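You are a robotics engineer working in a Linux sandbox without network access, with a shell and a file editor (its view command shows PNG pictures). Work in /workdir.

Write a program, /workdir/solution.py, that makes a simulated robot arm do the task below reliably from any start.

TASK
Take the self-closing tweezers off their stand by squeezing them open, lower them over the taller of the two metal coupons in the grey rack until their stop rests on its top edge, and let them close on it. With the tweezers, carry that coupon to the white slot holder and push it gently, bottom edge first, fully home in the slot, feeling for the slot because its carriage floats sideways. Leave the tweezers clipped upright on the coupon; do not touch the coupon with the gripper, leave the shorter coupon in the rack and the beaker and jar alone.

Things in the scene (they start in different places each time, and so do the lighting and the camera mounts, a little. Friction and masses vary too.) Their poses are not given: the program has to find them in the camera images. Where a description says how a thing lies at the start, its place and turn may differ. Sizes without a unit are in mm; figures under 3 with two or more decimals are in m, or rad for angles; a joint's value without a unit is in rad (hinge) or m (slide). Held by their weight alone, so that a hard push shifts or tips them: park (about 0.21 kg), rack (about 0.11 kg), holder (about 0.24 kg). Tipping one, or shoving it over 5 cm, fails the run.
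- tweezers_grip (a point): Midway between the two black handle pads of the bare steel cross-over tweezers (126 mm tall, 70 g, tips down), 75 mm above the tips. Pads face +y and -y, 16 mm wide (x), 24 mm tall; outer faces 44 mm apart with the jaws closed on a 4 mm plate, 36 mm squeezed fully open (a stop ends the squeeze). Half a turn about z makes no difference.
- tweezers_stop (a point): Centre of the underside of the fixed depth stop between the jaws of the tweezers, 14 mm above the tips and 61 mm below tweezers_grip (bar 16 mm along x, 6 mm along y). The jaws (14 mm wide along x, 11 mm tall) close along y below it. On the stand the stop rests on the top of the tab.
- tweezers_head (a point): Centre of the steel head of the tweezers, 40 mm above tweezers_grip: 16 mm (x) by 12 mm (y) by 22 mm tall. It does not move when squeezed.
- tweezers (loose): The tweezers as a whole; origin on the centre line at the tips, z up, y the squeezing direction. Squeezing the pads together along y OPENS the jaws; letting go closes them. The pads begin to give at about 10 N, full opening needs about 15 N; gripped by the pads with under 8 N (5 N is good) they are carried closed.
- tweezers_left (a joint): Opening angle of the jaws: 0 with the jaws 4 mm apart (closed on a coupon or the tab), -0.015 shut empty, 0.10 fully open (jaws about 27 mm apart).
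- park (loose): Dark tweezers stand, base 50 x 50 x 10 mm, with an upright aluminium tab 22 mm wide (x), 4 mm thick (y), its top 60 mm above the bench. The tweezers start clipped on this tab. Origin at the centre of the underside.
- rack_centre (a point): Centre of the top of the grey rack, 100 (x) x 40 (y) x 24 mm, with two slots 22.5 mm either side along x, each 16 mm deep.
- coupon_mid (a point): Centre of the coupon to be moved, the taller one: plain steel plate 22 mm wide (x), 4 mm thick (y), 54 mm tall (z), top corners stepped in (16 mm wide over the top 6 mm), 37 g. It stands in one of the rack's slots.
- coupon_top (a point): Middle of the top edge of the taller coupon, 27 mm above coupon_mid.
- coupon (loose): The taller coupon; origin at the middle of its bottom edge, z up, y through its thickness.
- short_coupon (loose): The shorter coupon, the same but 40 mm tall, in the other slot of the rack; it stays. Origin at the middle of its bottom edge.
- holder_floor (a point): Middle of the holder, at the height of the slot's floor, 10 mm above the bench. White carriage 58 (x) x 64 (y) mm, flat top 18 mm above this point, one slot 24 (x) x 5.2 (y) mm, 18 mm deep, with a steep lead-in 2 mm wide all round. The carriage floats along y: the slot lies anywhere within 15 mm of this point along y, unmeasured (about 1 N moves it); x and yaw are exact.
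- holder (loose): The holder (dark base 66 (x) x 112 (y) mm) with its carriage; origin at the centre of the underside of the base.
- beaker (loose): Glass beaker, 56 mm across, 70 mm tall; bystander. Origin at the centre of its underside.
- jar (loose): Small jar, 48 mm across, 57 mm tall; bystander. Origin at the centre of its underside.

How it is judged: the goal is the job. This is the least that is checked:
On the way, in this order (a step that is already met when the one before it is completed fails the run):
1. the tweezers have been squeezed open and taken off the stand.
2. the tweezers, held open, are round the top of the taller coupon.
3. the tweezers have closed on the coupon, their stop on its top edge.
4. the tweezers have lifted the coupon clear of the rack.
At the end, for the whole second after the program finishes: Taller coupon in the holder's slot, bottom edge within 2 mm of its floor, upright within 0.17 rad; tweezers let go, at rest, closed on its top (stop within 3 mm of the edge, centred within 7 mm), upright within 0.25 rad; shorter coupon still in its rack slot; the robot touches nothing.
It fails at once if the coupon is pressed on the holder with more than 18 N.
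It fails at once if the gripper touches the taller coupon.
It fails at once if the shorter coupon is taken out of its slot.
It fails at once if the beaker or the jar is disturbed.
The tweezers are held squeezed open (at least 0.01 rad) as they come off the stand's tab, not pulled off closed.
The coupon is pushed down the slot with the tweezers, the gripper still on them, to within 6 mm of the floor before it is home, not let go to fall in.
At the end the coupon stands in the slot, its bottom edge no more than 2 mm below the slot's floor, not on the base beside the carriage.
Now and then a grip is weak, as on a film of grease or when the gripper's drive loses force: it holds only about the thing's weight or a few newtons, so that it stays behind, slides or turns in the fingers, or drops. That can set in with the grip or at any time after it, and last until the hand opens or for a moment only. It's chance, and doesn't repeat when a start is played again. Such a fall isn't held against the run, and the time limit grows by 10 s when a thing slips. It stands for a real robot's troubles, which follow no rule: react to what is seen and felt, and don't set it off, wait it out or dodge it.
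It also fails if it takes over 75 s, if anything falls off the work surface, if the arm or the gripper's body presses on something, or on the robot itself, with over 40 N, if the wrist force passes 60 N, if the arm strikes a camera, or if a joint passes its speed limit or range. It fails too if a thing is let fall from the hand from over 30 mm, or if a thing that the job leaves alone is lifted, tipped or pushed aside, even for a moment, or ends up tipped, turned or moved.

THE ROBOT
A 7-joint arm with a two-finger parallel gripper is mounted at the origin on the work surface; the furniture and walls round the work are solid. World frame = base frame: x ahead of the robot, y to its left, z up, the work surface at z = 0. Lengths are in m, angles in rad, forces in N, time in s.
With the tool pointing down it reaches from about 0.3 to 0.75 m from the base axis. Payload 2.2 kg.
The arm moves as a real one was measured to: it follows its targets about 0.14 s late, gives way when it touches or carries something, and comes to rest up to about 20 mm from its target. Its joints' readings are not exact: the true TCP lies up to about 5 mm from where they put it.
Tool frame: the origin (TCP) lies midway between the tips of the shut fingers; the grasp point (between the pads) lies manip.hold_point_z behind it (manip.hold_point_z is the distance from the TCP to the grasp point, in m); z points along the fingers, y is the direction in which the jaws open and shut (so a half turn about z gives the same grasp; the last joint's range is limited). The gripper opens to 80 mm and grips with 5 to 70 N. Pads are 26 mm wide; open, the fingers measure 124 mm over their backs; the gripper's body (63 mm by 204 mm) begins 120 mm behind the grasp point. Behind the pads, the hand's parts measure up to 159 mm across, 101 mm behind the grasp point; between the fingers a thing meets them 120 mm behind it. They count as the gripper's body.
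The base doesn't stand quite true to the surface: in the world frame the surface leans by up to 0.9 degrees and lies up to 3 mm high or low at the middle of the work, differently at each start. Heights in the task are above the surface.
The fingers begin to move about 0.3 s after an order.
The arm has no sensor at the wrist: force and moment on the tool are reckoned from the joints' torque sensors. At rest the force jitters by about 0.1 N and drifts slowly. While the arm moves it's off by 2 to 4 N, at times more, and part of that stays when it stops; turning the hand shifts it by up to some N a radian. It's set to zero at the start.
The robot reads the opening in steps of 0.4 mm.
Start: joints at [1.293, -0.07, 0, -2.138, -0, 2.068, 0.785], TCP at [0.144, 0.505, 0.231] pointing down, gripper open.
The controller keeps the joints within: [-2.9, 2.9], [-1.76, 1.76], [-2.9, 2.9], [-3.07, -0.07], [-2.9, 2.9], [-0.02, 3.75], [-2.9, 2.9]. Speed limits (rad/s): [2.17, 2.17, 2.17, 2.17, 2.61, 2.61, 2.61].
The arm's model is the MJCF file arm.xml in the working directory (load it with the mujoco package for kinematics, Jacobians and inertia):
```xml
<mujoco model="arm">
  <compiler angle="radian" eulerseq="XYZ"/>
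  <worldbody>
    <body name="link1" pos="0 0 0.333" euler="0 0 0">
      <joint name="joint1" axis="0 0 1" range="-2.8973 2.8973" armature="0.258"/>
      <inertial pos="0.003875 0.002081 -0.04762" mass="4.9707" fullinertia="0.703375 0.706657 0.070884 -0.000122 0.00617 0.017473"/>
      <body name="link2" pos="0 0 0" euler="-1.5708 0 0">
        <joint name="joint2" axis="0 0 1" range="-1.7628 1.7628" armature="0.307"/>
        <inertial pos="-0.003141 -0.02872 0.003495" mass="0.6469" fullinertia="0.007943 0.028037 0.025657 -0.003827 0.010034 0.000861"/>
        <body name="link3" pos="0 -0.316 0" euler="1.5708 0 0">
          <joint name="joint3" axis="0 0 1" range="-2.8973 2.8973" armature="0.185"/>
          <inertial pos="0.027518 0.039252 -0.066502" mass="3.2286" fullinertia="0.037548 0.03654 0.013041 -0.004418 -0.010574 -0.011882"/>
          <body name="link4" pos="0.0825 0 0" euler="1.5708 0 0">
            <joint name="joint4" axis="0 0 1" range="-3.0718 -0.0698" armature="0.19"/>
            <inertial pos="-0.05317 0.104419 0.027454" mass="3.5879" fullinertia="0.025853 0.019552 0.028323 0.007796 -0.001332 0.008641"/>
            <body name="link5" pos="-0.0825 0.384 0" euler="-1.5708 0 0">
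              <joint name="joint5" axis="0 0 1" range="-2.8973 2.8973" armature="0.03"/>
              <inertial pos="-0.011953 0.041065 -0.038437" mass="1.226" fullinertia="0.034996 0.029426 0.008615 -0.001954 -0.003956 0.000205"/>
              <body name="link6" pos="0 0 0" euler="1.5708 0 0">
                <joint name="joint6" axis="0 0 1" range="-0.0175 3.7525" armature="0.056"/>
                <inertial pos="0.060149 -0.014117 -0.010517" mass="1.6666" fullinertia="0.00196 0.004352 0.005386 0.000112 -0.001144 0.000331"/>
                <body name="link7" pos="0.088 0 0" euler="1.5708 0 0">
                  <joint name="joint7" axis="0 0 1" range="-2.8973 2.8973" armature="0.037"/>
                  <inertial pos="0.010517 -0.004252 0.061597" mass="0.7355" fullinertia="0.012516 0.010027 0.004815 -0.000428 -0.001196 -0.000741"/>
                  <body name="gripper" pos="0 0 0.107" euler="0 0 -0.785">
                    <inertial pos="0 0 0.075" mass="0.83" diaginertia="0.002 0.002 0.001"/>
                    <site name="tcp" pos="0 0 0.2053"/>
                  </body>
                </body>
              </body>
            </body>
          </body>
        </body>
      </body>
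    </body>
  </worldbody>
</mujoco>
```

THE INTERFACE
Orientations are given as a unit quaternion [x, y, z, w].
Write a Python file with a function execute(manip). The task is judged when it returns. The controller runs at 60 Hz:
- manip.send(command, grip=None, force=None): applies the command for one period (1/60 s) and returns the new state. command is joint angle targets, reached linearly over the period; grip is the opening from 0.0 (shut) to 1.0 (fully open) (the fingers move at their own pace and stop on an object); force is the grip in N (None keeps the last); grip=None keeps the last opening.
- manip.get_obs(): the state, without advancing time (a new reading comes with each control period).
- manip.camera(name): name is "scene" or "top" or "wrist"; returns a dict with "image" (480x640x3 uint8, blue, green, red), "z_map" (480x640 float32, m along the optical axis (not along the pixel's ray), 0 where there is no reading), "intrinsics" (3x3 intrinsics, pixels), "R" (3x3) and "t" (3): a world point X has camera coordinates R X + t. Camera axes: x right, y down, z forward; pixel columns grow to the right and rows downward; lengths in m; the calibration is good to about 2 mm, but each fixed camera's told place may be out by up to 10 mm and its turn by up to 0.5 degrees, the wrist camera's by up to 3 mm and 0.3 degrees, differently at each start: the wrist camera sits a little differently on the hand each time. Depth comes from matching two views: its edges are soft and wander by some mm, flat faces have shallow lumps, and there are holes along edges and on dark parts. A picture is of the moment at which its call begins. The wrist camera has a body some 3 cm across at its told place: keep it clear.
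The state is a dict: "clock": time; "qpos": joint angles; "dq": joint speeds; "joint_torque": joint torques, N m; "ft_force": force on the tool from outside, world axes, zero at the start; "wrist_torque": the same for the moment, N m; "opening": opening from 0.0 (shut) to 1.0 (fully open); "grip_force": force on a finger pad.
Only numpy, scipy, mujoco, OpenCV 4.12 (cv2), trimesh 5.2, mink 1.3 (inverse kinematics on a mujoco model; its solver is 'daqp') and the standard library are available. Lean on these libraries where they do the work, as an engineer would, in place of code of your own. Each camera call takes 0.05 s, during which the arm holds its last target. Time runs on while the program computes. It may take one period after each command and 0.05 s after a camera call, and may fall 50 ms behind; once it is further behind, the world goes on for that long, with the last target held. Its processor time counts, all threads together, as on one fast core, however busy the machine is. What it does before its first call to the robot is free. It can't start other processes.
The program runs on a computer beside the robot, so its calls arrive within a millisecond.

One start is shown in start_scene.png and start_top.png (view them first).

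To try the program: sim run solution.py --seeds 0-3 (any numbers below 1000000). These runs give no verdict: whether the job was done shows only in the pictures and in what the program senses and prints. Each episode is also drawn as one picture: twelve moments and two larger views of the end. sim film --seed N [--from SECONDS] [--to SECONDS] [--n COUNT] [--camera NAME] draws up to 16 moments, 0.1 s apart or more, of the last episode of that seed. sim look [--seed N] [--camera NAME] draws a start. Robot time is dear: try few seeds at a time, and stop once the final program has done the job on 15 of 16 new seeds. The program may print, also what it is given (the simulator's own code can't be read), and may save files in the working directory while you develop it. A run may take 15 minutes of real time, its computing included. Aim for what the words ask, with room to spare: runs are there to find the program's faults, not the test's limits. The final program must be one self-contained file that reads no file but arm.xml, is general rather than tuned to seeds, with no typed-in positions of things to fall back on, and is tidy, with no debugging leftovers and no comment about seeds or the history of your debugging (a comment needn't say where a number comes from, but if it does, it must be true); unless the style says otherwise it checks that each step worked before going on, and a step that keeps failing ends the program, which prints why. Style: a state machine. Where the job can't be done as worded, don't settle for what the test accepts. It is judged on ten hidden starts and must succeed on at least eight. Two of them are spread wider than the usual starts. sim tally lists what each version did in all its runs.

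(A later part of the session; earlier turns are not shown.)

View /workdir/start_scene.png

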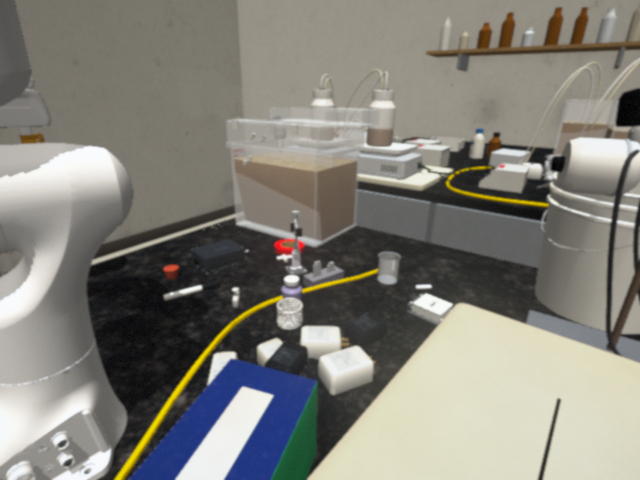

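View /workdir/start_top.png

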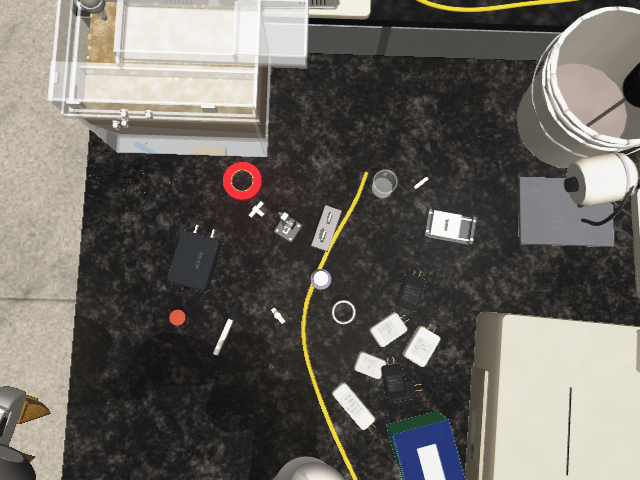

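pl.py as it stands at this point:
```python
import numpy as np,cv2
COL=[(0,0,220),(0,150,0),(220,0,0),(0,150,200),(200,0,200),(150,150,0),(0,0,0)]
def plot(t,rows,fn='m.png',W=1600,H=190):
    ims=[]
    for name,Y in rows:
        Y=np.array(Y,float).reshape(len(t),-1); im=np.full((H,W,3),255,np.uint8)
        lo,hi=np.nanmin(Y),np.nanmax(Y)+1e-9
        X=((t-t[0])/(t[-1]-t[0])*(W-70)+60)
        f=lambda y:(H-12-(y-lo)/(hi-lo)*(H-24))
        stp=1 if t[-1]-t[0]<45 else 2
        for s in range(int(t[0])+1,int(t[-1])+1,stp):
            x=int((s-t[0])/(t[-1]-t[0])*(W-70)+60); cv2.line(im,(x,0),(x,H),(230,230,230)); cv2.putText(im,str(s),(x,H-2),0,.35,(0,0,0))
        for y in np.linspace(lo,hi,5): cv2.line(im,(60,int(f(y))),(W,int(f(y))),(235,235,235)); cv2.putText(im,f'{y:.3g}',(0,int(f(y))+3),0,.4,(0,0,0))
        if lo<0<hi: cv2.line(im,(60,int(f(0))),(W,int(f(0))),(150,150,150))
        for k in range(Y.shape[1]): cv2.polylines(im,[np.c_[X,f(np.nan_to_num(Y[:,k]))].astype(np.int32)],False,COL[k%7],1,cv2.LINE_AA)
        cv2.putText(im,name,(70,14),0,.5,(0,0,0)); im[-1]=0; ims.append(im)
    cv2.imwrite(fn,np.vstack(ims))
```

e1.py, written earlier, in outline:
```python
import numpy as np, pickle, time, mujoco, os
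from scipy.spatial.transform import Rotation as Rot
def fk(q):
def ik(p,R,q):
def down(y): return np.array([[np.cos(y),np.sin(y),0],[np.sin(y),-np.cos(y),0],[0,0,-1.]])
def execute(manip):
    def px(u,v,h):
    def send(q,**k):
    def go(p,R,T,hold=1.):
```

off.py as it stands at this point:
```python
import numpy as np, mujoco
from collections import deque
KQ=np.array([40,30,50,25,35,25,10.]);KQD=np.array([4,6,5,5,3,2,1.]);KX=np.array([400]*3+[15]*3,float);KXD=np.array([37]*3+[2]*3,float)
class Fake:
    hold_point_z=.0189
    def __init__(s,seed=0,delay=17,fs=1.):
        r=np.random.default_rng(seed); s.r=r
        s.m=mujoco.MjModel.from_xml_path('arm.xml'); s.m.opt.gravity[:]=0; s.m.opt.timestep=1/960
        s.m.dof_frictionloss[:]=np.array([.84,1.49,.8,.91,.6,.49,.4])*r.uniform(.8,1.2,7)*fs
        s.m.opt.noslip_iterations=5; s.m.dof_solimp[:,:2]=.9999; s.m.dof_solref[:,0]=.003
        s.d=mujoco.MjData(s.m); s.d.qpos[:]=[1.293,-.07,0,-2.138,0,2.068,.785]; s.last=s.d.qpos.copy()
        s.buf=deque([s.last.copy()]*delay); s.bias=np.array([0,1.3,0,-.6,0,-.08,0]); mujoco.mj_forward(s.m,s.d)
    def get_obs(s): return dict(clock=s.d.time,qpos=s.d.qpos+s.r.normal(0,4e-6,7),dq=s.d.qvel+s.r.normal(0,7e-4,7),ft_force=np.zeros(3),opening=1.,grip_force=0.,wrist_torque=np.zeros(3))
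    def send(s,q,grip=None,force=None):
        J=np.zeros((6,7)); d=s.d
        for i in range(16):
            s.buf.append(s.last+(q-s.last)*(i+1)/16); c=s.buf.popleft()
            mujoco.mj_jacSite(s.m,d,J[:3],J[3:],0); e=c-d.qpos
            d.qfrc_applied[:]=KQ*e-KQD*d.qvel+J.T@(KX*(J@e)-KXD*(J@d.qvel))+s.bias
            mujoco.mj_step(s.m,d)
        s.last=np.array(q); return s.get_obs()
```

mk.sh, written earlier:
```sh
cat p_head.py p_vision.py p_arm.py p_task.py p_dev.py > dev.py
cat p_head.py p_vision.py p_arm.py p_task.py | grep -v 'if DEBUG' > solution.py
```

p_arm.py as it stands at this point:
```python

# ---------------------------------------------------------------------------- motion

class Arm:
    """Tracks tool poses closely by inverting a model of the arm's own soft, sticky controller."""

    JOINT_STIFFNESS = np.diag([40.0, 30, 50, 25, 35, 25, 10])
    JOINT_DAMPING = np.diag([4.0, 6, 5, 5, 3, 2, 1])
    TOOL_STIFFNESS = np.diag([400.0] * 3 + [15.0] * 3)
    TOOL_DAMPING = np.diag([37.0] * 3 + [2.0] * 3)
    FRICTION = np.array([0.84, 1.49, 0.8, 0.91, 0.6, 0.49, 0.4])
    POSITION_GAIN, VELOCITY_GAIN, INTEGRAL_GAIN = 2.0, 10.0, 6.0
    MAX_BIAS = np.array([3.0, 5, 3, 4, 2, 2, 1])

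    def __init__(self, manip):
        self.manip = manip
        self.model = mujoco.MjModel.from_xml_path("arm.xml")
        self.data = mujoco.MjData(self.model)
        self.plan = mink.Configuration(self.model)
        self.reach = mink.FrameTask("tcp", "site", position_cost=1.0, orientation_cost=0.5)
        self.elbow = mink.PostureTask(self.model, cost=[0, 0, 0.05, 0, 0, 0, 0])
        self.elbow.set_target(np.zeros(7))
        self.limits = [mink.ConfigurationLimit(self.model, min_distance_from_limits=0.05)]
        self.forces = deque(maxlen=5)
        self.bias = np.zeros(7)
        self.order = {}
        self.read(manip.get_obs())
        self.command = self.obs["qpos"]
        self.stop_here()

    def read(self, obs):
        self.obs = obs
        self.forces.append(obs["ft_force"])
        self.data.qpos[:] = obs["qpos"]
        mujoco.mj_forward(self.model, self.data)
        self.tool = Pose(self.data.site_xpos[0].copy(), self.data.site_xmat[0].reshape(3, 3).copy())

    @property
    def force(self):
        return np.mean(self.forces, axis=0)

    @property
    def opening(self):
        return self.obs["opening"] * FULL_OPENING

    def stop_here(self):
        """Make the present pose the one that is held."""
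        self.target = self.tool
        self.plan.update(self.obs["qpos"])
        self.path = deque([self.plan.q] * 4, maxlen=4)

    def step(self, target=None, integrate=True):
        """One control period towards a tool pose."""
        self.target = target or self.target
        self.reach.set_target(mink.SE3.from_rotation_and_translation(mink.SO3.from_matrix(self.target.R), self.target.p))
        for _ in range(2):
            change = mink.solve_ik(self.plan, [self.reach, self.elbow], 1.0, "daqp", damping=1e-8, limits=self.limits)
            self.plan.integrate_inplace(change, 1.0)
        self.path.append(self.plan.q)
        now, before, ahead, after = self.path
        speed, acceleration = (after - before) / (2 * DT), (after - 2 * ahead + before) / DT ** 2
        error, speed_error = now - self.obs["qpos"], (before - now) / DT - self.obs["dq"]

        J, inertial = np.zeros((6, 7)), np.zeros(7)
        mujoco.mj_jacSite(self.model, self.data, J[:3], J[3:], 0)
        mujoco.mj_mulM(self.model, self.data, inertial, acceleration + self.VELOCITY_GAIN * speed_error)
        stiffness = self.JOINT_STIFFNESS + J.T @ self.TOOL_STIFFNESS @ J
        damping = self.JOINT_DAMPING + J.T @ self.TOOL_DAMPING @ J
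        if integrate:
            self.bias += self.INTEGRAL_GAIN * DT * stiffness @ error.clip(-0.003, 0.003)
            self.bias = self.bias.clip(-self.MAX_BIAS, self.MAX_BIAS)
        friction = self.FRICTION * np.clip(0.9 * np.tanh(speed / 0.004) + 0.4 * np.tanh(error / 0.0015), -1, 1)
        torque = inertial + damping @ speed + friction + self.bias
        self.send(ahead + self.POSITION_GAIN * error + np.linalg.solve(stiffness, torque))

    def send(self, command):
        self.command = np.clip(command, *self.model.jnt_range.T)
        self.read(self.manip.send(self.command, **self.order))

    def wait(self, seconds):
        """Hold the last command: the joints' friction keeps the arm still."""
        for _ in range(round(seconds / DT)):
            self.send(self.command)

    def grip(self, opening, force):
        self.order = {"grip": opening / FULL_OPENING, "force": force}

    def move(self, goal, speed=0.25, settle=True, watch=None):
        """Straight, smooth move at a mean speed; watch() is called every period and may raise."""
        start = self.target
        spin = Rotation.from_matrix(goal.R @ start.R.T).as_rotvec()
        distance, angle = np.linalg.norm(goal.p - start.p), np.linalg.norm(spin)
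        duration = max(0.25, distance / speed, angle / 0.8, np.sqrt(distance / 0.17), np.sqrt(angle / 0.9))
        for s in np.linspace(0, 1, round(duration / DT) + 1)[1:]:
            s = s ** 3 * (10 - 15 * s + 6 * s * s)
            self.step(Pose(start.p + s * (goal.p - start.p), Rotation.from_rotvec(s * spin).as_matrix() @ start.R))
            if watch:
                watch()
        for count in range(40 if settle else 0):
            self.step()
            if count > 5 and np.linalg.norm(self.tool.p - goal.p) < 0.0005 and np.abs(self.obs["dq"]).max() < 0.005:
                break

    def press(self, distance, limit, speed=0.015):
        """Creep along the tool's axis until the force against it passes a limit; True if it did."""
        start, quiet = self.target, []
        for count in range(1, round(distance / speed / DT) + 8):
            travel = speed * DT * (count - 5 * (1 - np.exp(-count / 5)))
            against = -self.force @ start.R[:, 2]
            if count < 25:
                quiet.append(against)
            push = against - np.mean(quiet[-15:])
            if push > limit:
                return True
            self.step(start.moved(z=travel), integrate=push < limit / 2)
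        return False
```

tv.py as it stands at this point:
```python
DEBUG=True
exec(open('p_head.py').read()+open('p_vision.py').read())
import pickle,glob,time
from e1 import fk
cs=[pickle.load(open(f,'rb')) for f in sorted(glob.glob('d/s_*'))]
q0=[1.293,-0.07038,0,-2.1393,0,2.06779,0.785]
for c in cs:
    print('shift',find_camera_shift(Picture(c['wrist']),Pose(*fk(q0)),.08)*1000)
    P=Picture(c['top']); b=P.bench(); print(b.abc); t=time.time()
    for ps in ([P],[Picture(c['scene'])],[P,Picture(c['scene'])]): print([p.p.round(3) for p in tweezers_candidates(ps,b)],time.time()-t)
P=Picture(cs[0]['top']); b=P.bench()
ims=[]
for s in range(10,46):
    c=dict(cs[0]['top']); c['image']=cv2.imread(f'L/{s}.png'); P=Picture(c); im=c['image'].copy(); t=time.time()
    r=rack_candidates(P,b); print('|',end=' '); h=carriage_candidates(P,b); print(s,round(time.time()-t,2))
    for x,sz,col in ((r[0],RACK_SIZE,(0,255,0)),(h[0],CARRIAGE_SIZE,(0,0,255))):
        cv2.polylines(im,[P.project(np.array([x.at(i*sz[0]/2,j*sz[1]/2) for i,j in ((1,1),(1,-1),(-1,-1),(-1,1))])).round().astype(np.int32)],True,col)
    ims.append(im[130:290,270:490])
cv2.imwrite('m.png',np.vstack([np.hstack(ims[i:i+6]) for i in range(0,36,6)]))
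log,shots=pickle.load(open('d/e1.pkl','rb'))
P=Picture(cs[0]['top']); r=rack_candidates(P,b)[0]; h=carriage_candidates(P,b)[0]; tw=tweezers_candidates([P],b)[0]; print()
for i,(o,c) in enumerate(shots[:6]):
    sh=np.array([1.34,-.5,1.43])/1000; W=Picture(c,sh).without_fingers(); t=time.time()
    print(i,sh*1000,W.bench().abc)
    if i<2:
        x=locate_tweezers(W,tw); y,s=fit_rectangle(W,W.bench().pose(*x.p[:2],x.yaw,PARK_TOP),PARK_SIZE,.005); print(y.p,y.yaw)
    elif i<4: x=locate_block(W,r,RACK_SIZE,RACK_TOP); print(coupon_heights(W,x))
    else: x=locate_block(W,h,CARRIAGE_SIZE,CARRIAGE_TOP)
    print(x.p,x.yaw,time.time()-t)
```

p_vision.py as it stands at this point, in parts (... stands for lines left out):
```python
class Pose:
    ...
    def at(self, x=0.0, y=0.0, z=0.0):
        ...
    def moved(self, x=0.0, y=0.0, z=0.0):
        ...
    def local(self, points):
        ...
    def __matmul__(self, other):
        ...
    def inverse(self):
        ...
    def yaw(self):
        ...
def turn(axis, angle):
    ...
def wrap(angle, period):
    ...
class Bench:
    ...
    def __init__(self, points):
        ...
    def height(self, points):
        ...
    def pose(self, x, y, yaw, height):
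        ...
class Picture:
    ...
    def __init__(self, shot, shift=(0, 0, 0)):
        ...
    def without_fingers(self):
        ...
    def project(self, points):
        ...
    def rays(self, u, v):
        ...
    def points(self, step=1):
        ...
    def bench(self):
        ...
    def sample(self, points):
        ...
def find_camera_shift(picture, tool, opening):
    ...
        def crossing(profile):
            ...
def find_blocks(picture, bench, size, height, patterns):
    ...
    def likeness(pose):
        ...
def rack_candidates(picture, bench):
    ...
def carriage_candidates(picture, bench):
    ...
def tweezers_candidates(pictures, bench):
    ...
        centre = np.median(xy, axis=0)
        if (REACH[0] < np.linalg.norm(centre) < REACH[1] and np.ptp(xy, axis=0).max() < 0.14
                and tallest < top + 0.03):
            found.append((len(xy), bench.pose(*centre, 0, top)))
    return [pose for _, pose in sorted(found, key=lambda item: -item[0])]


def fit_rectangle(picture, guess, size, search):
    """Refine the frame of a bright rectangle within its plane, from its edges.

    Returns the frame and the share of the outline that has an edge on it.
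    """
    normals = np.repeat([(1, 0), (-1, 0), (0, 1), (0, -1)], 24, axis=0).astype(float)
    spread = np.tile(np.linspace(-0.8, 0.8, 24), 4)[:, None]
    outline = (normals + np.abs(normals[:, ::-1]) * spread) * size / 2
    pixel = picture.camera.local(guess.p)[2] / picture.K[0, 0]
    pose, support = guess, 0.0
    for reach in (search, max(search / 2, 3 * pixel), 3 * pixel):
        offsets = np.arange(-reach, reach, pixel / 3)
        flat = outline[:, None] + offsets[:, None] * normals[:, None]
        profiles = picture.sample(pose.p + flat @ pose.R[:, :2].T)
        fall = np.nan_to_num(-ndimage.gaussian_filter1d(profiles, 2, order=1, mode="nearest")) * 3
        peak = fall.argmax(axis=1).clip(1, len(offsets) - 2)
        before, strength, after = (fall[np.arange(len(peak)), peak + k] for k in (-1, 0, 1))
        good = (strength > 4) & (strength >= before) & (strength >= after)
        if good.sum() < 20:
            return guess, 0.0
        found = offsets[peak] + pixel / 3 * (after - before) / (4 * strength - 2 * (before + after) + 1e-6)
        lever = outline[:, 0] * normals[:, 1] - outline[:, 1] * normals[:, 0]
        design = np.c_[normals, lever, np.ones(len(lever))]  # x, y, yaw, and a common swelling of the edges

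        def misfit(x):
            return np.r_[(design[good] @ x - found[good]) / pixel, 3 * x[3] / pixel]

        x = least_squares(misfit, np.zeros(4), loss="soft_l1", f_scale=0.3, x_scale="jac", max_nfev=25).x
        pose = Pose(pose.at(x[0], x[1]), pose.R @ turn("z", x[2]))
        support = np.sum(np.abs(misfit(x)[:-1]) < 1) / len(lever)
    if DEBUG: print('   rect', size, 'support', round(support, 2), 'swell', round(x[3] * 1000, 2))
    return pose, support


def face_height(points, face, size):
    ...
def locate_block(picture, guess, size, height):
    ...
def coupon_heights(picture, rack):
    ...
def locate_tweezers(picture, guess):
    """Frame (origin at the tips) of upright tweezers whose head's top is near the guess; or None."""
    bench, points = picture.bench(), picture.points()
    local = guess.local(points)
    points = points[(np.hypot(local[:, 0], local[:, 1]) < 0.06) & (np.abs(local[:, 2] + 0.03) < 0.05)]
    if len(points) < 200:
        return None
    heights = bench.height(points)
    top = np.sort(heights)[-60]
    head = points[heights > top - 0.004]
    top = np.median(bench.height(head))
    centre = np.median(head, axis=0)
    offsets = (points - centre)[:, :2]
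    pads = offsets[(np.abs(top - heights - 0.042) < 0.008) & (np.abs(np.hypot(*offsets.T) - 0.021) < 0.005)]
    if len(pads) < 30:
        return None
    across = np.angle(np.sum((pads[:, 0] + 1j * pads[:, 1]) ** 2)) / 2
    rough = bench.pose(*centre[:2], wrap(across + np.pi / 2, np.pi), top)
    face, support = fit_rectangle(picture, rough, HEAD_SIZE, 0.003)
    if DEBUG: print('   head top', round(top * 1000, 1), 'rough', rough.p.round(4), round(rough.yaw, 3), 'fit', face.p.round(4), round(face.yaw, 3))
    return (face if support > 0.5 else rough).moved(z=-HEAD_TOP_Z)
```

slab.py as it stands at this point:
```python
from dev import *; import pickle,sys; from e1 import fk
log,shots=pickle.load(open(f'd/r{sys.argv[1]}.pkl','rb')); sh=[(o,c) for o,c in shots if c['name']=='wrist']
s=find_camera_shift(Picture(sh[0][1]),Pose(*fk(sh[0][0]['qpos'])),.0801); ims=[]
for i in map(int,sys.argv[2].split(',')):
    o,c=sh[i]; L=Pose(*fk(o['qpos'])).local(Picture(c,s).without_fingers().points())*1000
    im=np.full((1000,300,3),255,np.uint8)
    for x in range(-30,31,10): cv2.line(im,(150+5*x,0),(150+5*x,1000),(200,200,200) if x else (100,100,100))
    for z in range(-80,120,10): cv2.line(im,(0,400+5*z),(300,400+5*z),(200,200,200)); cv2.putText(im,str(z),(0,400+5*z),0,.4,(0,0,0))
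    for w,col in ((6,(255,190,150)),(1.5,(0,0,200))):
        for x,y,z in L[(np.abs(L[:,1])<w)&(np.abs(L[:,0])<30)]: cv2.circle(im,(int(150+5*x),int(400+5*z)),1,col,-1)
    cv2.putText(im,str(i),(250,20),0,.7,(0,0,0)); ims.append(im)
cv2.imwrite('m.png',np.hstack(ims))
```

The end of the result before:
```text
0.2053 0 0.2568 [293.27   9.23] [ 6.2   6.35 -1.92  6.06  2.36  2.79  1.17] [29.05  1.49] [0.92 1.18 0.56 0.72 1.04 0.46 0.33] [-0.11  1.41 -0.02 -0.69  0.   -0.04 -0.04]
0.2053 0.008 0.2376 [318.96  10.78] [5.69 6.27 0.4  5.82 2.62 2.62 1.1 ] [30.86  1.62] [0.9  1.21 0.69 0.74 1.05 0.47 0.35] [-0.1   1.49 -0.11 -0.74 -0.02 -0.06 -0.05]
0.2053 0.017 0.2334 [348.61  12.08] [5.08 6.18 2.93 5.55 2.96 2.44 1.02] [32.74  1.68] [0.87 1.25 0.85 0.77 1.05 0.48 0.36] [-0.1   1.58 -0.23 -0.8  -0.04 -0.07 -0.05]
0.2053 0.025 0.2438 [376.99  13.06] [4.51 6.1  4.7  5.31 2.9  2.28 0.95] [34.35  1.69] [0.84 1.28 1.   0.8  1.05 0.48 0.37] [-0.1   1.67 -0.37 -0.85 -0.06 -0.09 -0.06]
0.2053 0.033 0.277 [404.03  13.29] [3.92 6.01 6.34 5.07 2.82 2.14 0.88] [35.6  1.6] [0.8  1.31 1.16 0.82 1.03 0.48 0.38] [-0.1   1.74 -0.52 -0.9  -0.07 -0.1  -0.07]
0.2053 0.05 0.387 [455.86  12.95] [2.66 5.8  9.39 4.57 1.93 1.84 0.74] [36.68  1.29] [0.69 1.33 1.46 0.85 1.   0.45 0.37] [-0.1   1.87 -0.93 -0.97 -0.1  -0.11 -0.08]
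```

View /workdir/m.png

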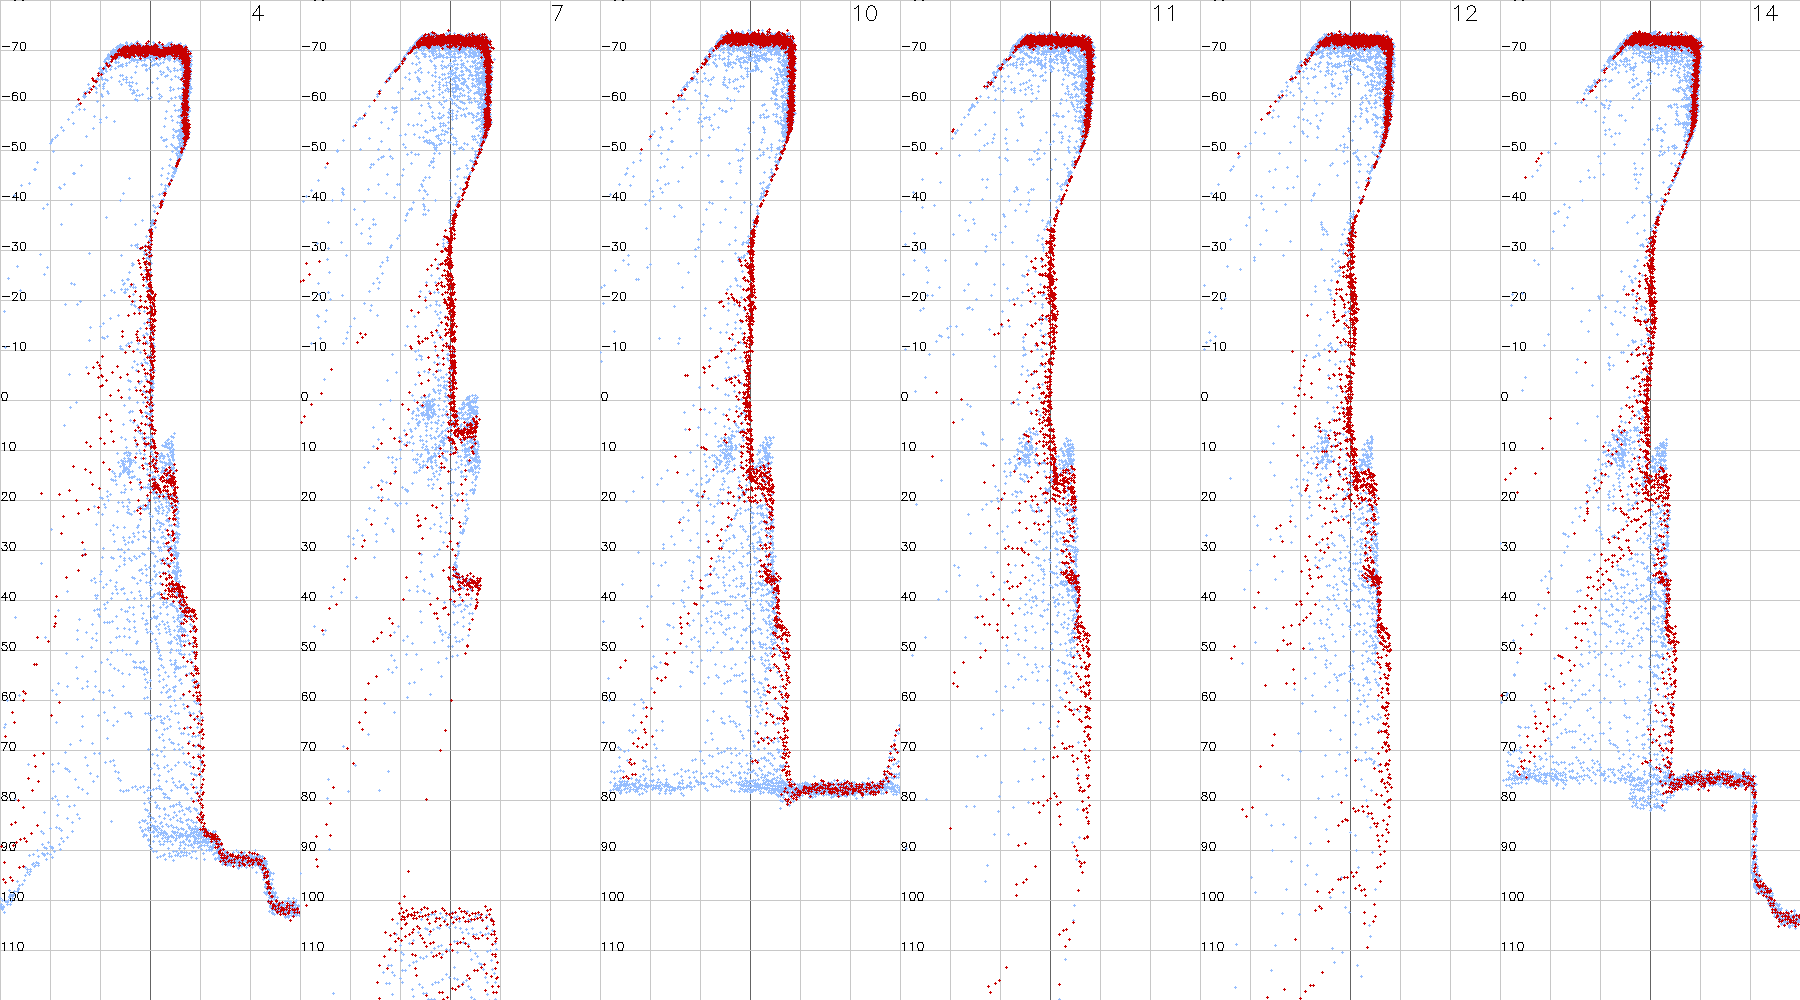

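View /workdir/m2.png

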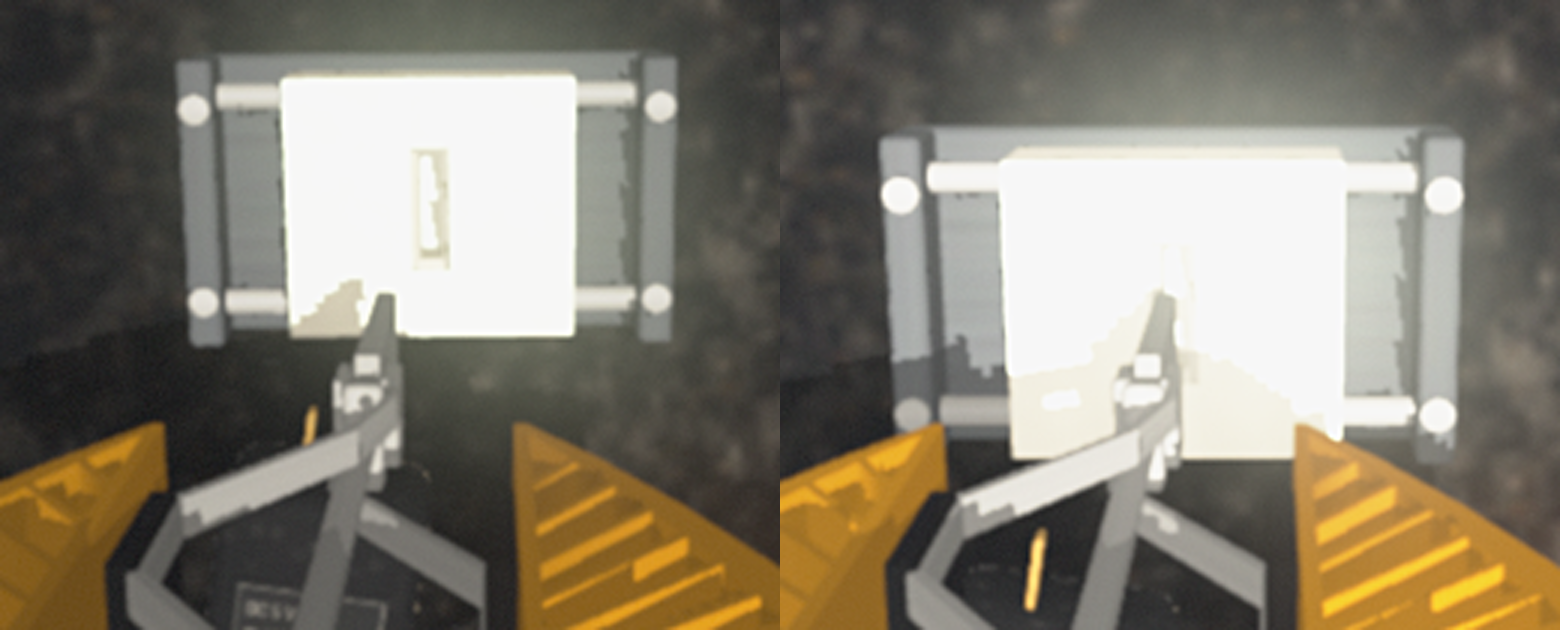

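```bash
cd /workdir; cat > tb.py <<'E'
import dev,off,numpy as np,pickle
from dev import *; from pl import plot; from e1 import fk
log,shots=pickle.load(open('d/r47738.pkl','rb'))
t=np.array([o['clock'] for q,o in log]); C=np.array([q for q,o in log]); G=lambda k:np.array([o[k] for q,o in log]); Q=G('qpos')
k=(t>13)&(t<16); V=np.gradient(Q,t,axis=0); E=C-Q
plot(t[k],[(f'j{j+1} cmd-q, dq*.1, fd*.1',np.c_[E[k,j],G('dq')[k,j]*.1,V[k,j]*.1]*1000) for j in (0,1,3,4,5,6)],'m2.png')
rows=[]
for dl in (17,25,33,42):
    f=off.Fake(0,dl); L=[]; s0=f.send
    def send(q,**k): o=s0(q); L.append(o); return o
    f.send=send; a=Arm(f); a.move(Pose(np.array([.58,-.11,.13]),turn('z',.2)@FLIP)); a.move(a.target.moved(z=.02),.05); a.press(.02,3)
    rows.append((str(dl),np.clip([o['dq'] for o in L[:270]],-.1,.1)))
plot(np.arange(270)/60,rows)
E
python tb.py
```

View /workdir/m.png

View /workdir/m2.png

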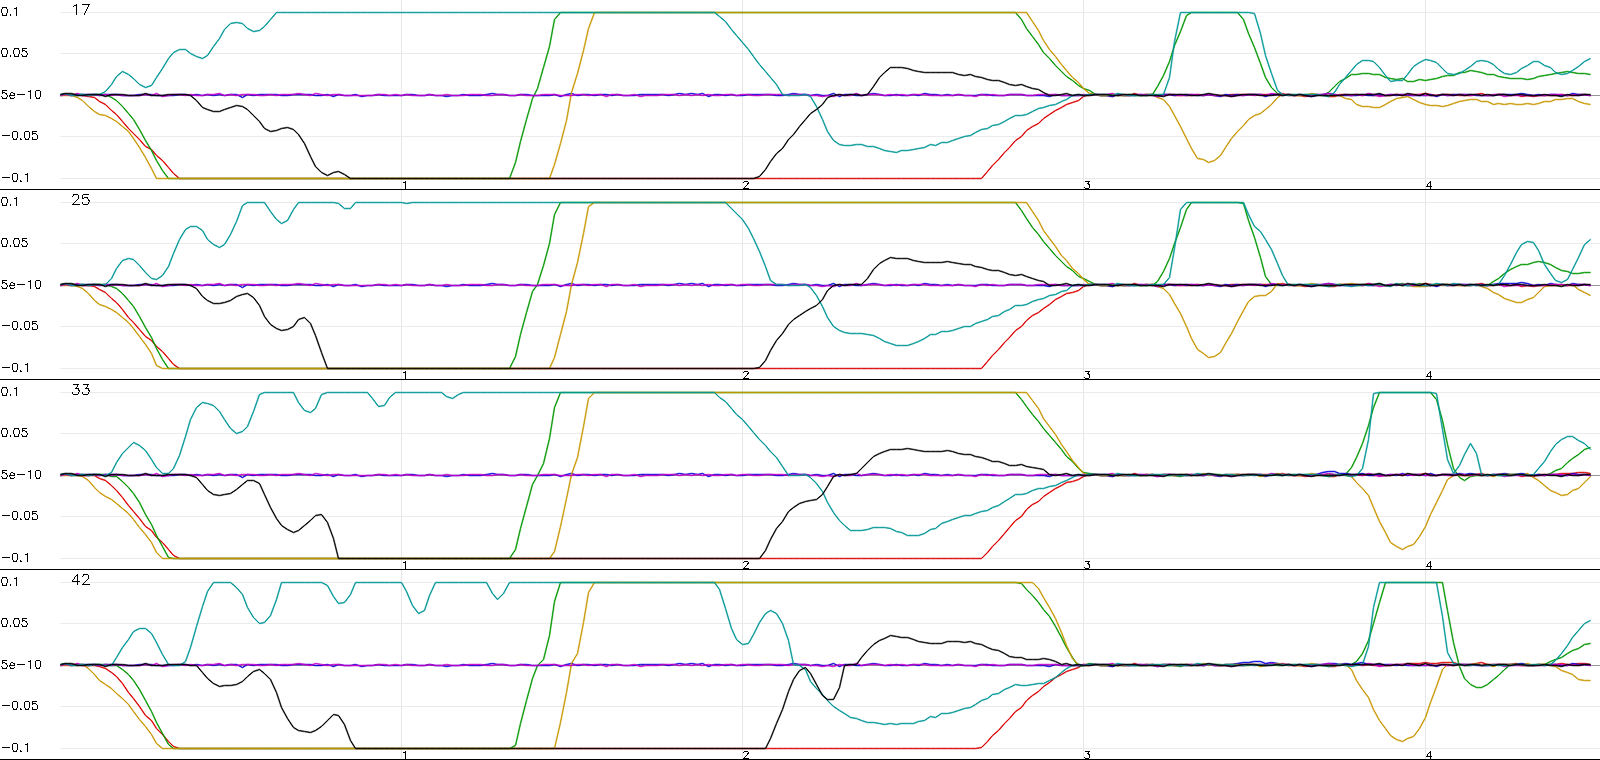

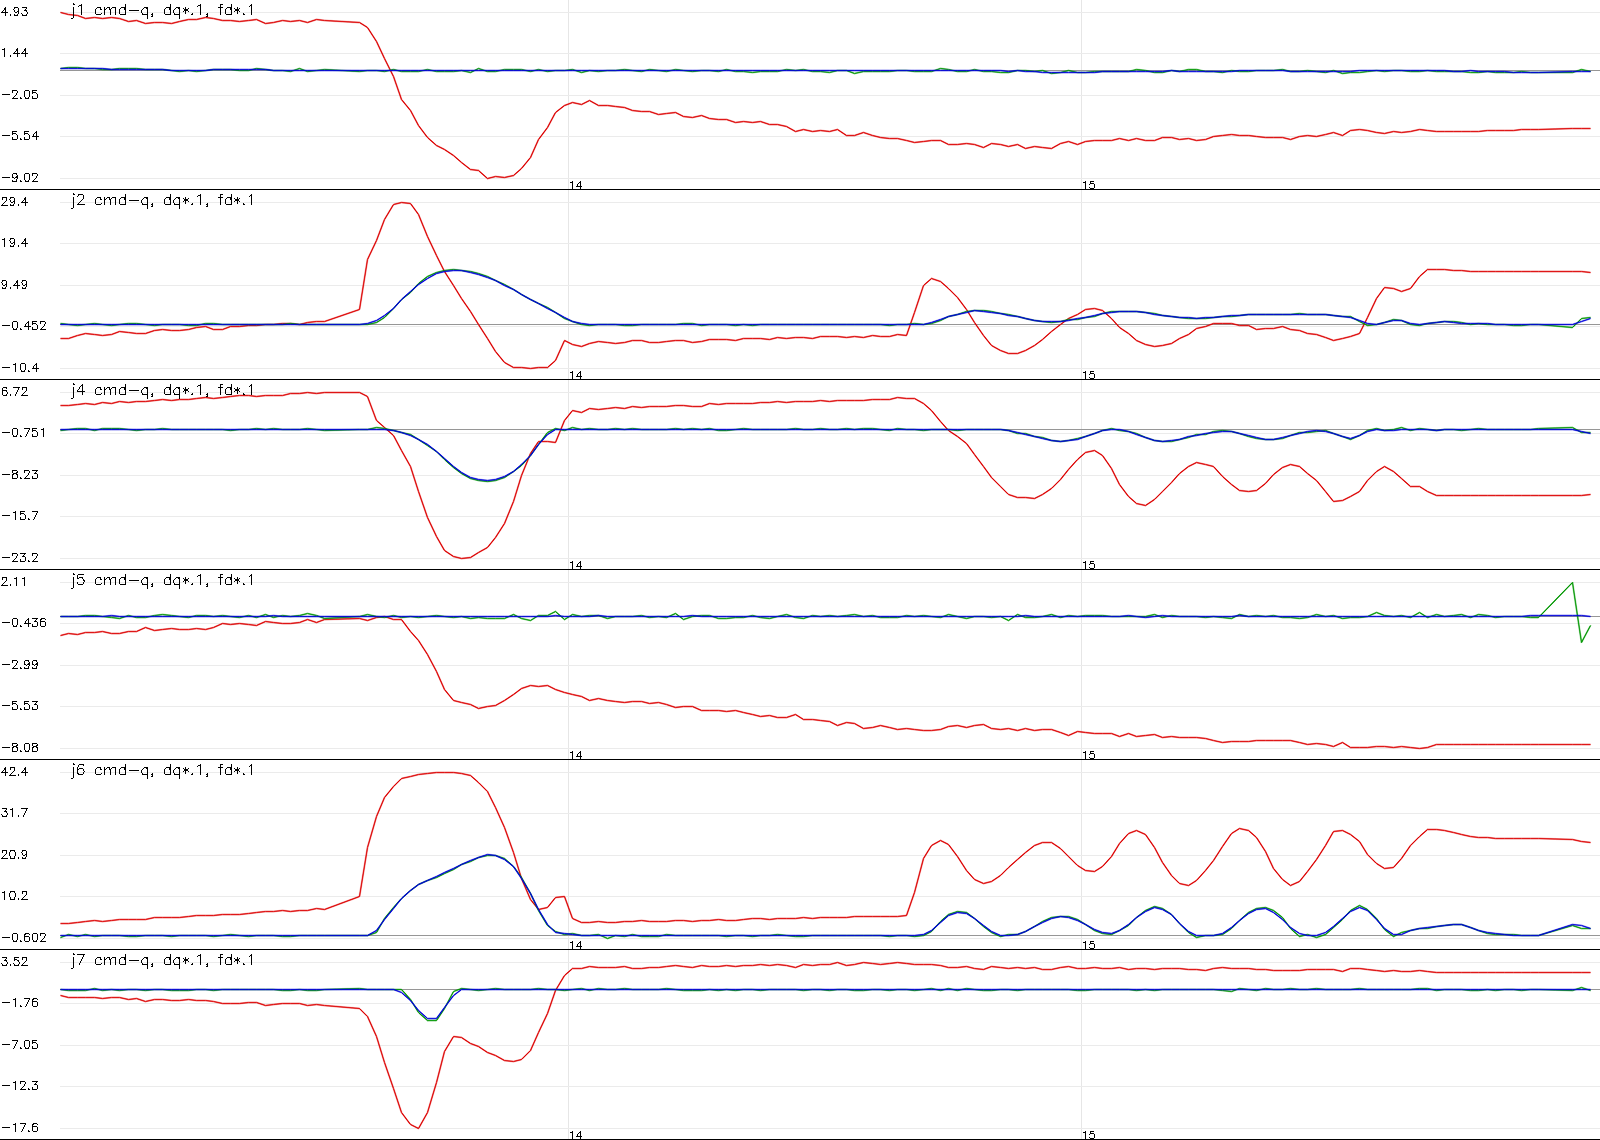

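```bash
cd /workdir; python - <<'E'
s=open('p_arm.py').read()
s=s.replace("0.8, 0.91, 0.6, 0.49, 0.4])","0.8, 0.88, 0.95, 0.49, 0.38])")
s=s.replace("POSITION_GAIN, VELOCITY_GAIN, INTEGRAL_GAIN = 2.0, 10.0, 6.0","POSITION_GAIN, VELOCITY_GAIN, INTEGRAL_GAIN, LEAD = 2.0, 10.0, 6.0, 0.02\n    FRICTION_SLOPE = 0.3")
s=s.replace("""        friction = self.FRICTION * np.clip(0.9 * np.tanh(speed / 0.004) + 0.4 * np.tanh(error / 0.0015), -1, 1)""","""        error = error + self.LEAD * speed_error
        friction = self.FRICTION * (0.9 * np.tanh(speed / 0.004) + self.FRICTION_SLOPE * np.tanh(error / 0.0015))""")
open('p_arm.py','w').write(s)
s=open('off.py').read().replace(".91,.6,",".91,1.,"); open('off.py','w').write(s)
E
sh mk.sh; cat > tc.py <<'E'
import off,numpy as np,itertools
from dev import *; from multiprocessing import Pool
def ev(P):
    out=[]
    for seed,dl in ((0,20),(1,28)):
        f=off.Fake(seed,dl); a=Arm(f); a.POSITION_GAIN,a.VELOCITY_GAIN,a.INTEGRAL_GAIN,a.LEAD,a.FRICTION_SLOPE=P
        L=[]; st=a.step
        def step(*x,**k):
            st(*x,**k); L.append(np.r_[a.tool.at(z=.1)-a.target.at(z=.1),a.obs['dq']])
        a.step=step; E=[];O=[];X=[]
        for p,y in (([.58,-.11,.16],.2),([.54,-.25,.16],-.1)):
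            a.move(Pose(np.array(p),turn('z',y)@FLIP)); E.append(np.linalg.norm(L[-1][:3]))
            a.move(a.target.moved(x=.002,z=.03),.05); E.append(np.linalg.norm(L[-1][:3])); n=len(L); a.press(.02,3); A=np.array(L[n:]); X.append(np.abs(A[:,:2]).max()); O.append(A[35:,3:].std(0).max())
        out.append([np.mean(E)*1000,np.mean(X)*1000,np.mean(O)*1000,a.obs['clock']])
    return P,np.array(out)
if __name__=='__main__':
    R=Pool(4).map(ev,list(itertools.product((1.5,2.5),(6,12),(6,),(0.01,.025,.04),(.1,.25,.4))))
    for P,o in sorted(R,key=lambda r:r[1][:,:2].sum()+r[1][:,2].sum()*.1)[:14]: print(P,o.round(2).ravel())
E
OMP_NUM_THREADS=1 python tc.py
```

```text
(1.5, 6, 6, 0.025, 0.1) [ 0.39  0.31  1.06  9.07  0.46  0.3   1.   10.03]
(2.5, 12, 6, 0.01, 0.1) [0.41 0.34 1.06 9.25 0.49 0.23 1.28 9.65]
(1.5, 6, 6, 0.01, 0.1) [0.37 0.31 1.01 9.   0.47 0.37 1.25 9.95]
(1.5, 12, 6, 0.01, 0.25) [0.43 0.35 0.99 9.38 0.48 0.28 1.21 9.65]
(1.5, 12, 6, 0.01, 0.1) [ 0.43  0.29  1.01  9.33  0.55  0.3   0.96 10.17]
(1.5, 6, 6, 0.04, 0.1) [ 0.41  0.3   1.11  9.32  0.48  0.3   1.68 10.15]
(1.5, 6, 6, 0.025, 0.25) [0.43 0.37 1.13 9.32 0.44 0.26 1.95 9.65]
(2.5, 6, 6, 0.01, 0.1) [0.39 0.38 1.18 8.7  0.39 0.18 3.67 9.65]
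(1.5, 6, 6, 0.01, 0.25) [0.4  0.38 1.13 8.75 0.41 0.22 3.39 9.65]
(1.5, 12, 6, 0.025, 0.1) [ 0.46  0.3   1.03  9.4   0.59  0.31  1.08 10.12]
(2.5, 6, 6, 0.025, 0.1) [0.4  0.36 1.37 9.1  0.45 0.2  3.33 9.65]
(1.5, 12, 6, 0.04, 0.1) [ 0.5   0.33  1.29  9.52  0.63  0.33  1.3  10.63]
(1.5, 12, 6, 0.025, 0.25) [0.48 0.4  1.25 9.45 0.52 0.36 2.67 9.65]
(2.5, 12, 6, 0.025, 0.1) [0.43 0.35 2.   9.47 0.57 0.31 7.55 9.65]
```

```bash
cd /workdir; python - <<'E'
s=open('p_arm.py').read()
s=s.replace("POSITION_GAIN, VELOCITY_GAIN, INTEGRAL_GAIN, LEAD = 2.0, 10.0, 6.0, 0.02\n    FRICTION_SLOPE = 0.3","POSITION_GAIN, VELOCITY_GAIN, INTEGRAL_GAIN, LEAD = 2.0, 8.0, 6.0, 0.015")
s=s.replace("self.FRICTION_SLOPE","0.1")
a=s.index("    def wait(")
s=s[:a]+'''    def hold(self, seconds):
        """Keep the target, without winding up against anything that is touched."""
        for _ in range(round(seconds / DT)):
            self.step(integrate=False)

    def grip(self, opening, force):
        self.order = {"grip": opening / FULL_OPENING, "force": force}

    def ramp_grip(self, force, seconds=0.4):
        for value in np.linspace(self.order["force"], force, round(seconds / DT)):
            self.grip(0, value)
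            self.hold(DT)
        self.hold(0.15)

    def move_fingers(self, opening, force):
        """Order an opening and wait until the fingers have come to rest."""
        self.grip(opening, force)
        self.hold(0.4)
        for _ in range(15):
            before = self.opening
            self.hold(0.1)
            if abs(self.opening - before) < 0.0002:
                break

    def move(self, goal, speed=0.25, settle=True, until=None):
        """Straight, smooth move at up to a mean speed; False if until() cut it short."""
        start = self.target
        spin = Rotation.from_matrix(goal.R @ start.R.T).as_rotvec()
        distance, angle = np.linalg.norm(goal.p - start.p), np.linalg.norm(spin)
        duration = max(0.25, distance / speed, angle / 0.7, np.sqrt(distance / 0.15), np.sqrt(angle / 0.8))
        for s in np.linspace(0, 1, round(duration / DT) + 1)[1:]:
            s = s ** 3 * (10 - 15 * s + 6 * s * s)
            self.step(Pose(start.p + s * (goal.p - start.p), Rotation.from_rotvec(s * spin).as_matrix() @ start.R))
            if until and until():
                self.stop_here()
                self.hold(0.2)
                return False
        for count in range(30 if settle else 0):
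            self.step()
            if count > 5 and np.linalg.norm(self.tool.p - goal.p) < 0.0007 and np.abs(self.obs["dq"]).max() < 0.005:
                break
        return True

    def press(self, direction, distance, limit=3.5, speed=0.015):
        """Creep along a direction until the force against it rises by a limit; True if it did."""
        start, quiet, bias = self.target, [], self.bias.copy()
        for count in range(1, round(distance / speed / DT) + 6):
            against = -self.force @ direction
            if count < 25:
                quiet.append(against)
            push = against - np.mean(quiet[-15:])
            travelled = (self.tool.p - start.p) @ direction
            if push > limit or (self.target.p - self.tool.p) @ direction > 0.006:
                self.bias = bias
                self.stop_here()
                self.target = Pose(start.p + travelled * direction, start.R)
                self.path.extend([self.solve()] * 4)
                self.hold(0.2)
                return True
            if push < limit / 3:
                bias = self.bias.copy()
            travel = speed * DT * (count - 5 * (1 - np.exp(-count / 5)))
            self.step(Pose(start.p + travel * direction, start.R), integrate=push < limit / 2)
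        self.hold(0.2)
        return False

'''
old=s[s.index("    def step(self"):s.index("        now, before, ahead")]
s=s.replace(old,'''    def solve(self):
        """Joint angles for the target, which is close to the last one."""
        self.reach.set_target(mink.SE3.from_rotation_and_translation(mink.SO3.from_matrix(self.target.R), self.target.p))
        for _ in range(2):
            change = mink.solve_ik(self.plan, [self.reach, self.elbow], 1.0, "daqp", damping=1e-8, limits=self.limits)
            self.plan.integrate_inplace(change, 1.0)
        return self.plan.q

    def step(self, target=None, integrate=True):
        """One control period towards a tool pose."""
        self.target = target or self.target
        self.path.append(self.solve())
''')
s=s.replace('''        self.send(ahead + self.POSITION_GAIN * error + np.linalg.solve(stiffness, torque))

    def send(self, command):
        self.command = np.clip(command, *self.model.jnt_range.T)
        self.read(self.manip.send(self.command, **self.order))
''','''        command = ahead + self.POSITION_GAIN * error + np.linalg.solve(stiffness, torque)
        self.read(self.manip.send(command.clip(*self.model.jnt_range.T), **self.order))
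''').replace('''        self.command = self.obs["qpos"]\n''','')
open('p_arm.py','w').write(s)

s=open('p_vision.py').read()
s=s.replace('''def fit_rectangle(picture, guess, size, search):
    """Refine the frame of a bright rectangle within its plane, from its edges.

    Returns the frame and the share of the outline that has an edge on it.
''','''def fit_rectangle(picture, guess, size, search, skip_sides=True):
    """Refine the frame of a bright rectangle within its plane, from its edges.

    Edges above a side face that the camera can see are ambiguous and may be skipped.
    Returns the frame and the share of the outline that has an edge on it.
''')
s=s.replace('''    pixel = picture.camera.local(guess.p)[2]''','''    if skip_sides:
        clear = np.sum((guess.local(picture.camera.p)[:2] - outline) * normals, axis=1) < 0.012
        outline, normals = outline[clear], normals[clear]
    pixel = picture.camera.local(guess.p)[2]''')
s=s.replace("return np.r_[(design[good] @ x - found[good]) / pixel, 3 * x[3] / pixel]","return np.r_[design[good] @ x - found[good], x * (0.3, 0.3, 0, 3)] / pixel")
s=s.replace("misfit(x)[:-1]","misfit(x)[:-4]").replace("HEAD_SIZE, 0.003)","HEAD_SIZE, 0.003, skip_sides=False)")
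s+='''
def slab(picture, frame, half_width):
    """The (x, z) of the points that lie close to a frame's x-z plane."""
    local = frame.local(picture.points())
    return local[np.abs(local[:, 1]) < half_width][:, ::2]


def locate_held_tweezers(picture, grasp):
    """Frame of the tweezers in the fingers, or None; grasp is where an undisturbed hold puts it.

    The fingers leave them free only to slide and turn in the x-z plane. In that plane the camera
    sees the top and front of the head and the front of the stem, which are matched to the depth.
    """
    seen = slab(picture, grasp.moved(z=GRIP_Z), 0.0015)
    profile = np.vstack([np.linspace((-0.004, HEAD_TOP_Z), (0.005, HEAD_TOP_Z), 6),
                         np.linspace((0.0075, 0.110), (0.0075, 0.122), 6),
                         np.linspace((0.0004, 0.056), (0.0004, 0.086), 8)]) - (0, GRIP_Z)
    normals = np.array([(0, 1)] * 6 + [(1, 0)] * 14)

    def rotation(pitch):
        return turn("y", pitch)[::2, ::2]

    cell, span = 0.001, 0.13
    edges = np.arange(-span - cell / 2, span + cell, cell)
    density = np.tanh(ndimage.gaussian_filter(np.histogram2d(*seen.T, [edges, edges])[0], 0.9) / 1.5)
    shifts = np.mgrid[-20:21, -45:21].reshape(2, -1).T
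    best = (0.0, None, None)
    for pitch in np.arange(-0.8, 0.801, 0.025):
        cells = np.rint((profile @ rotation(pitch).T + span) / cell).astype(int) + shifts[:, None]
        scores = density[cells[..., 0], cells[..., 1]].mean(axis=1)
        if scores.max() > best[0]:
            best = (scores.max(), shifts[scores.argmax()] * cell, pitch)
    score, shift, pitch = best
    if DEBUG: print('   held score', round(score, 2), end=' ')
    if score < 0.6:
        return None
    for _ in range(3):
        offsets = ((seen - shift) @ rotation(pitch))[:, None] - profile
        off, along = np.sum(offsets * normals, axis=2), np.sum(offsets * normals[:, ::-1], axis=2)
        near, which = np.nonzero((np.abs(off) < 0.0015) & (np.abs(along) < 0.002))
        used = np.unique(which)
        misfit = [np.median(off[near[which == i], i]) for i in used]
        design = np.c_[normals, profile[:, 1] * normals[:, 0] - profile[:, 0] * normals[:, 1]]
        change = np.linalg.lstsq(design[used], misfit, rcond=None)[0]
        shift, pitch = shift + rotation(pitch) @ change[:2], pitch + change[2]
    if DEBUG: print('shift', (shift * 1000).round(1), 'pitch', round(pitch, 3))
    return Pose(grasp.at(shift[0], 0, GRIP_Z + shift[1]), grasp.R @ turn("y", pitch)).moved(z=-GRIP_Z)


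def locate_held_coupon(picture, tweezers):
    """Frame of the coupon hanging from the tweezers, from its edge that faces the camera; or None."""
    x, z = slab(picture, tweezers, 0.003).T
    edge = x[(z > -0.032) & (z < -0.012) & (np.abs(x - COUPON_WIDTH / 2) < 0.011)]
    if DEBUG: print('   coupon points', len(edge), np.percentile(edge, [50, 75, 90]) * 1000 if len(edge) else '')
    if len(edge) < 20:
        return None
    return tweezers.moved(np.percentile(edge, 90) - COUPON_WIDTH / 2 + 0.0005, 0, STOP_Z - COUPON_HEIGHT)

'''
open('p_vision.py','w').write(s)
E
sh mk.sh; cat > th.py <<'E'
from dev import *; import pickle,sys,time; from e1 import fk
log,shots=pickle.load(open(f'd/r{sys.argv[1]}.pkl','rb')); sh=[(o,c) for o,c in shots if c['name']=='wrist']
s=find_camera_shift(Picture(sh[0][1]),Pose(*fk(sh[0][0]['qpos'])),.0801)
for i,(o,c) in enumerate(sh):
    T=Pose(*fk(o['qpos'])); P=Picture(c,s).without_fingers(); t=time.time(); print(i,end=' ')
    x=locate_held_tweezers(P,T@Pose(np.array([0,0,.0561]),np.diag([1.,-1,-1])))
    if x: y=locate_held_coupon(P,x); print('      ',y and T.local(y.p)*1000, time.time()-t)
    else: print()
E
python th.py 47738
```

```text
0    held score 0.0 
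1    held score 0.0 
2    held score 0.0 
3    held score 0.22 
4    held score 0.94 shift [-0.3 -0.1] pitch -0.002
   coupon points 199 [10.25257585 11.12805483 12.5802153 ]
       [2.07404992e+00 1.21430643e-14 9.61736653e+01] 0.14460301399230957
5    held score 0.98 shift [ 0.1 -0.1] pitch -0.006
   coupon points 174 [ 9.69661003 10.55917645 11.81697222]
       [ 2.05998500e+00 -2.38524478e-15  9.61590190e+01] 0.17080259323120117
6    held score 0.99 shift [-0.1  1.9] pitch 0.001
   coupon points 157 [ 9.68370158 10.44336069 10.82380059]
       [9.31981310e-02 1.60461922e-14 9.41946286e+01] 0.1480696201324463
7    held score 0.98 shift [-0.   1.9] pitch 0.001
   coupon points 0 
       None 0.14397907257080078
8    held score 0.99 shift [-0.3  1.9] pitch 0.004
   coupon points 200 [ 6.12811241  8.83535079 10.71122953]
       [-5.33034738e-01 -4.98732999e-15  9.41843235e+01] 0.14829182624816895
9    held score 0.98 shift [-0.   2.1] pitch 0.005
   coupon points 418 [12.80441434 17.38602373 20.18927283]
       [ 9.09557475e+00 -6.17995238e-15  9.40919140e+01] 0.1488046646118164
10    held score 0.98 shift [-0.3  2.3] pitch 0.025
   coupon points 407 [12.89754823 17.66768049 20.2329203 ]
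       [6.60555239e+00 5.20417043e-15 9.40566798e+01] 0.15310454368591309
11    held score 0.97 shift [-0.1  1.9] pitch 0.011
   coupon points 61 [7.65864036 8.76464934 8.98859268]
       [-2.89611960e+00  5.20417043e-15  9.41601635e+01] 0.15065979957580566
12    held score 0.97 shift [0. 2.] pitch 0.004
   coupon points 79 [6.74690496 7.8948296  8.20557415]
       [-2.74843325e+00  1.56667214e-14  9.41369823e+01] 0.1515822410583496
13    held score 0.98 shift [0. 2.] pitch 0.005
   coupon points 87 [7.03716327 8.15383935 8.44232582]
       [-2.61495132e+00 -1.19262239e-14  9.41343225e+01] 0.15319037437438965
14    held score 0.97 shift [-0.   2.2] pitch 0.037
   coupon points 427 [12.35422267 17.10782624 19.87954545]
       [5.03893552e+00 1.59377719e-14 9.42158210e+01] 0.1577153205871582
15    held score 0.35 
16    held score 0.0
```

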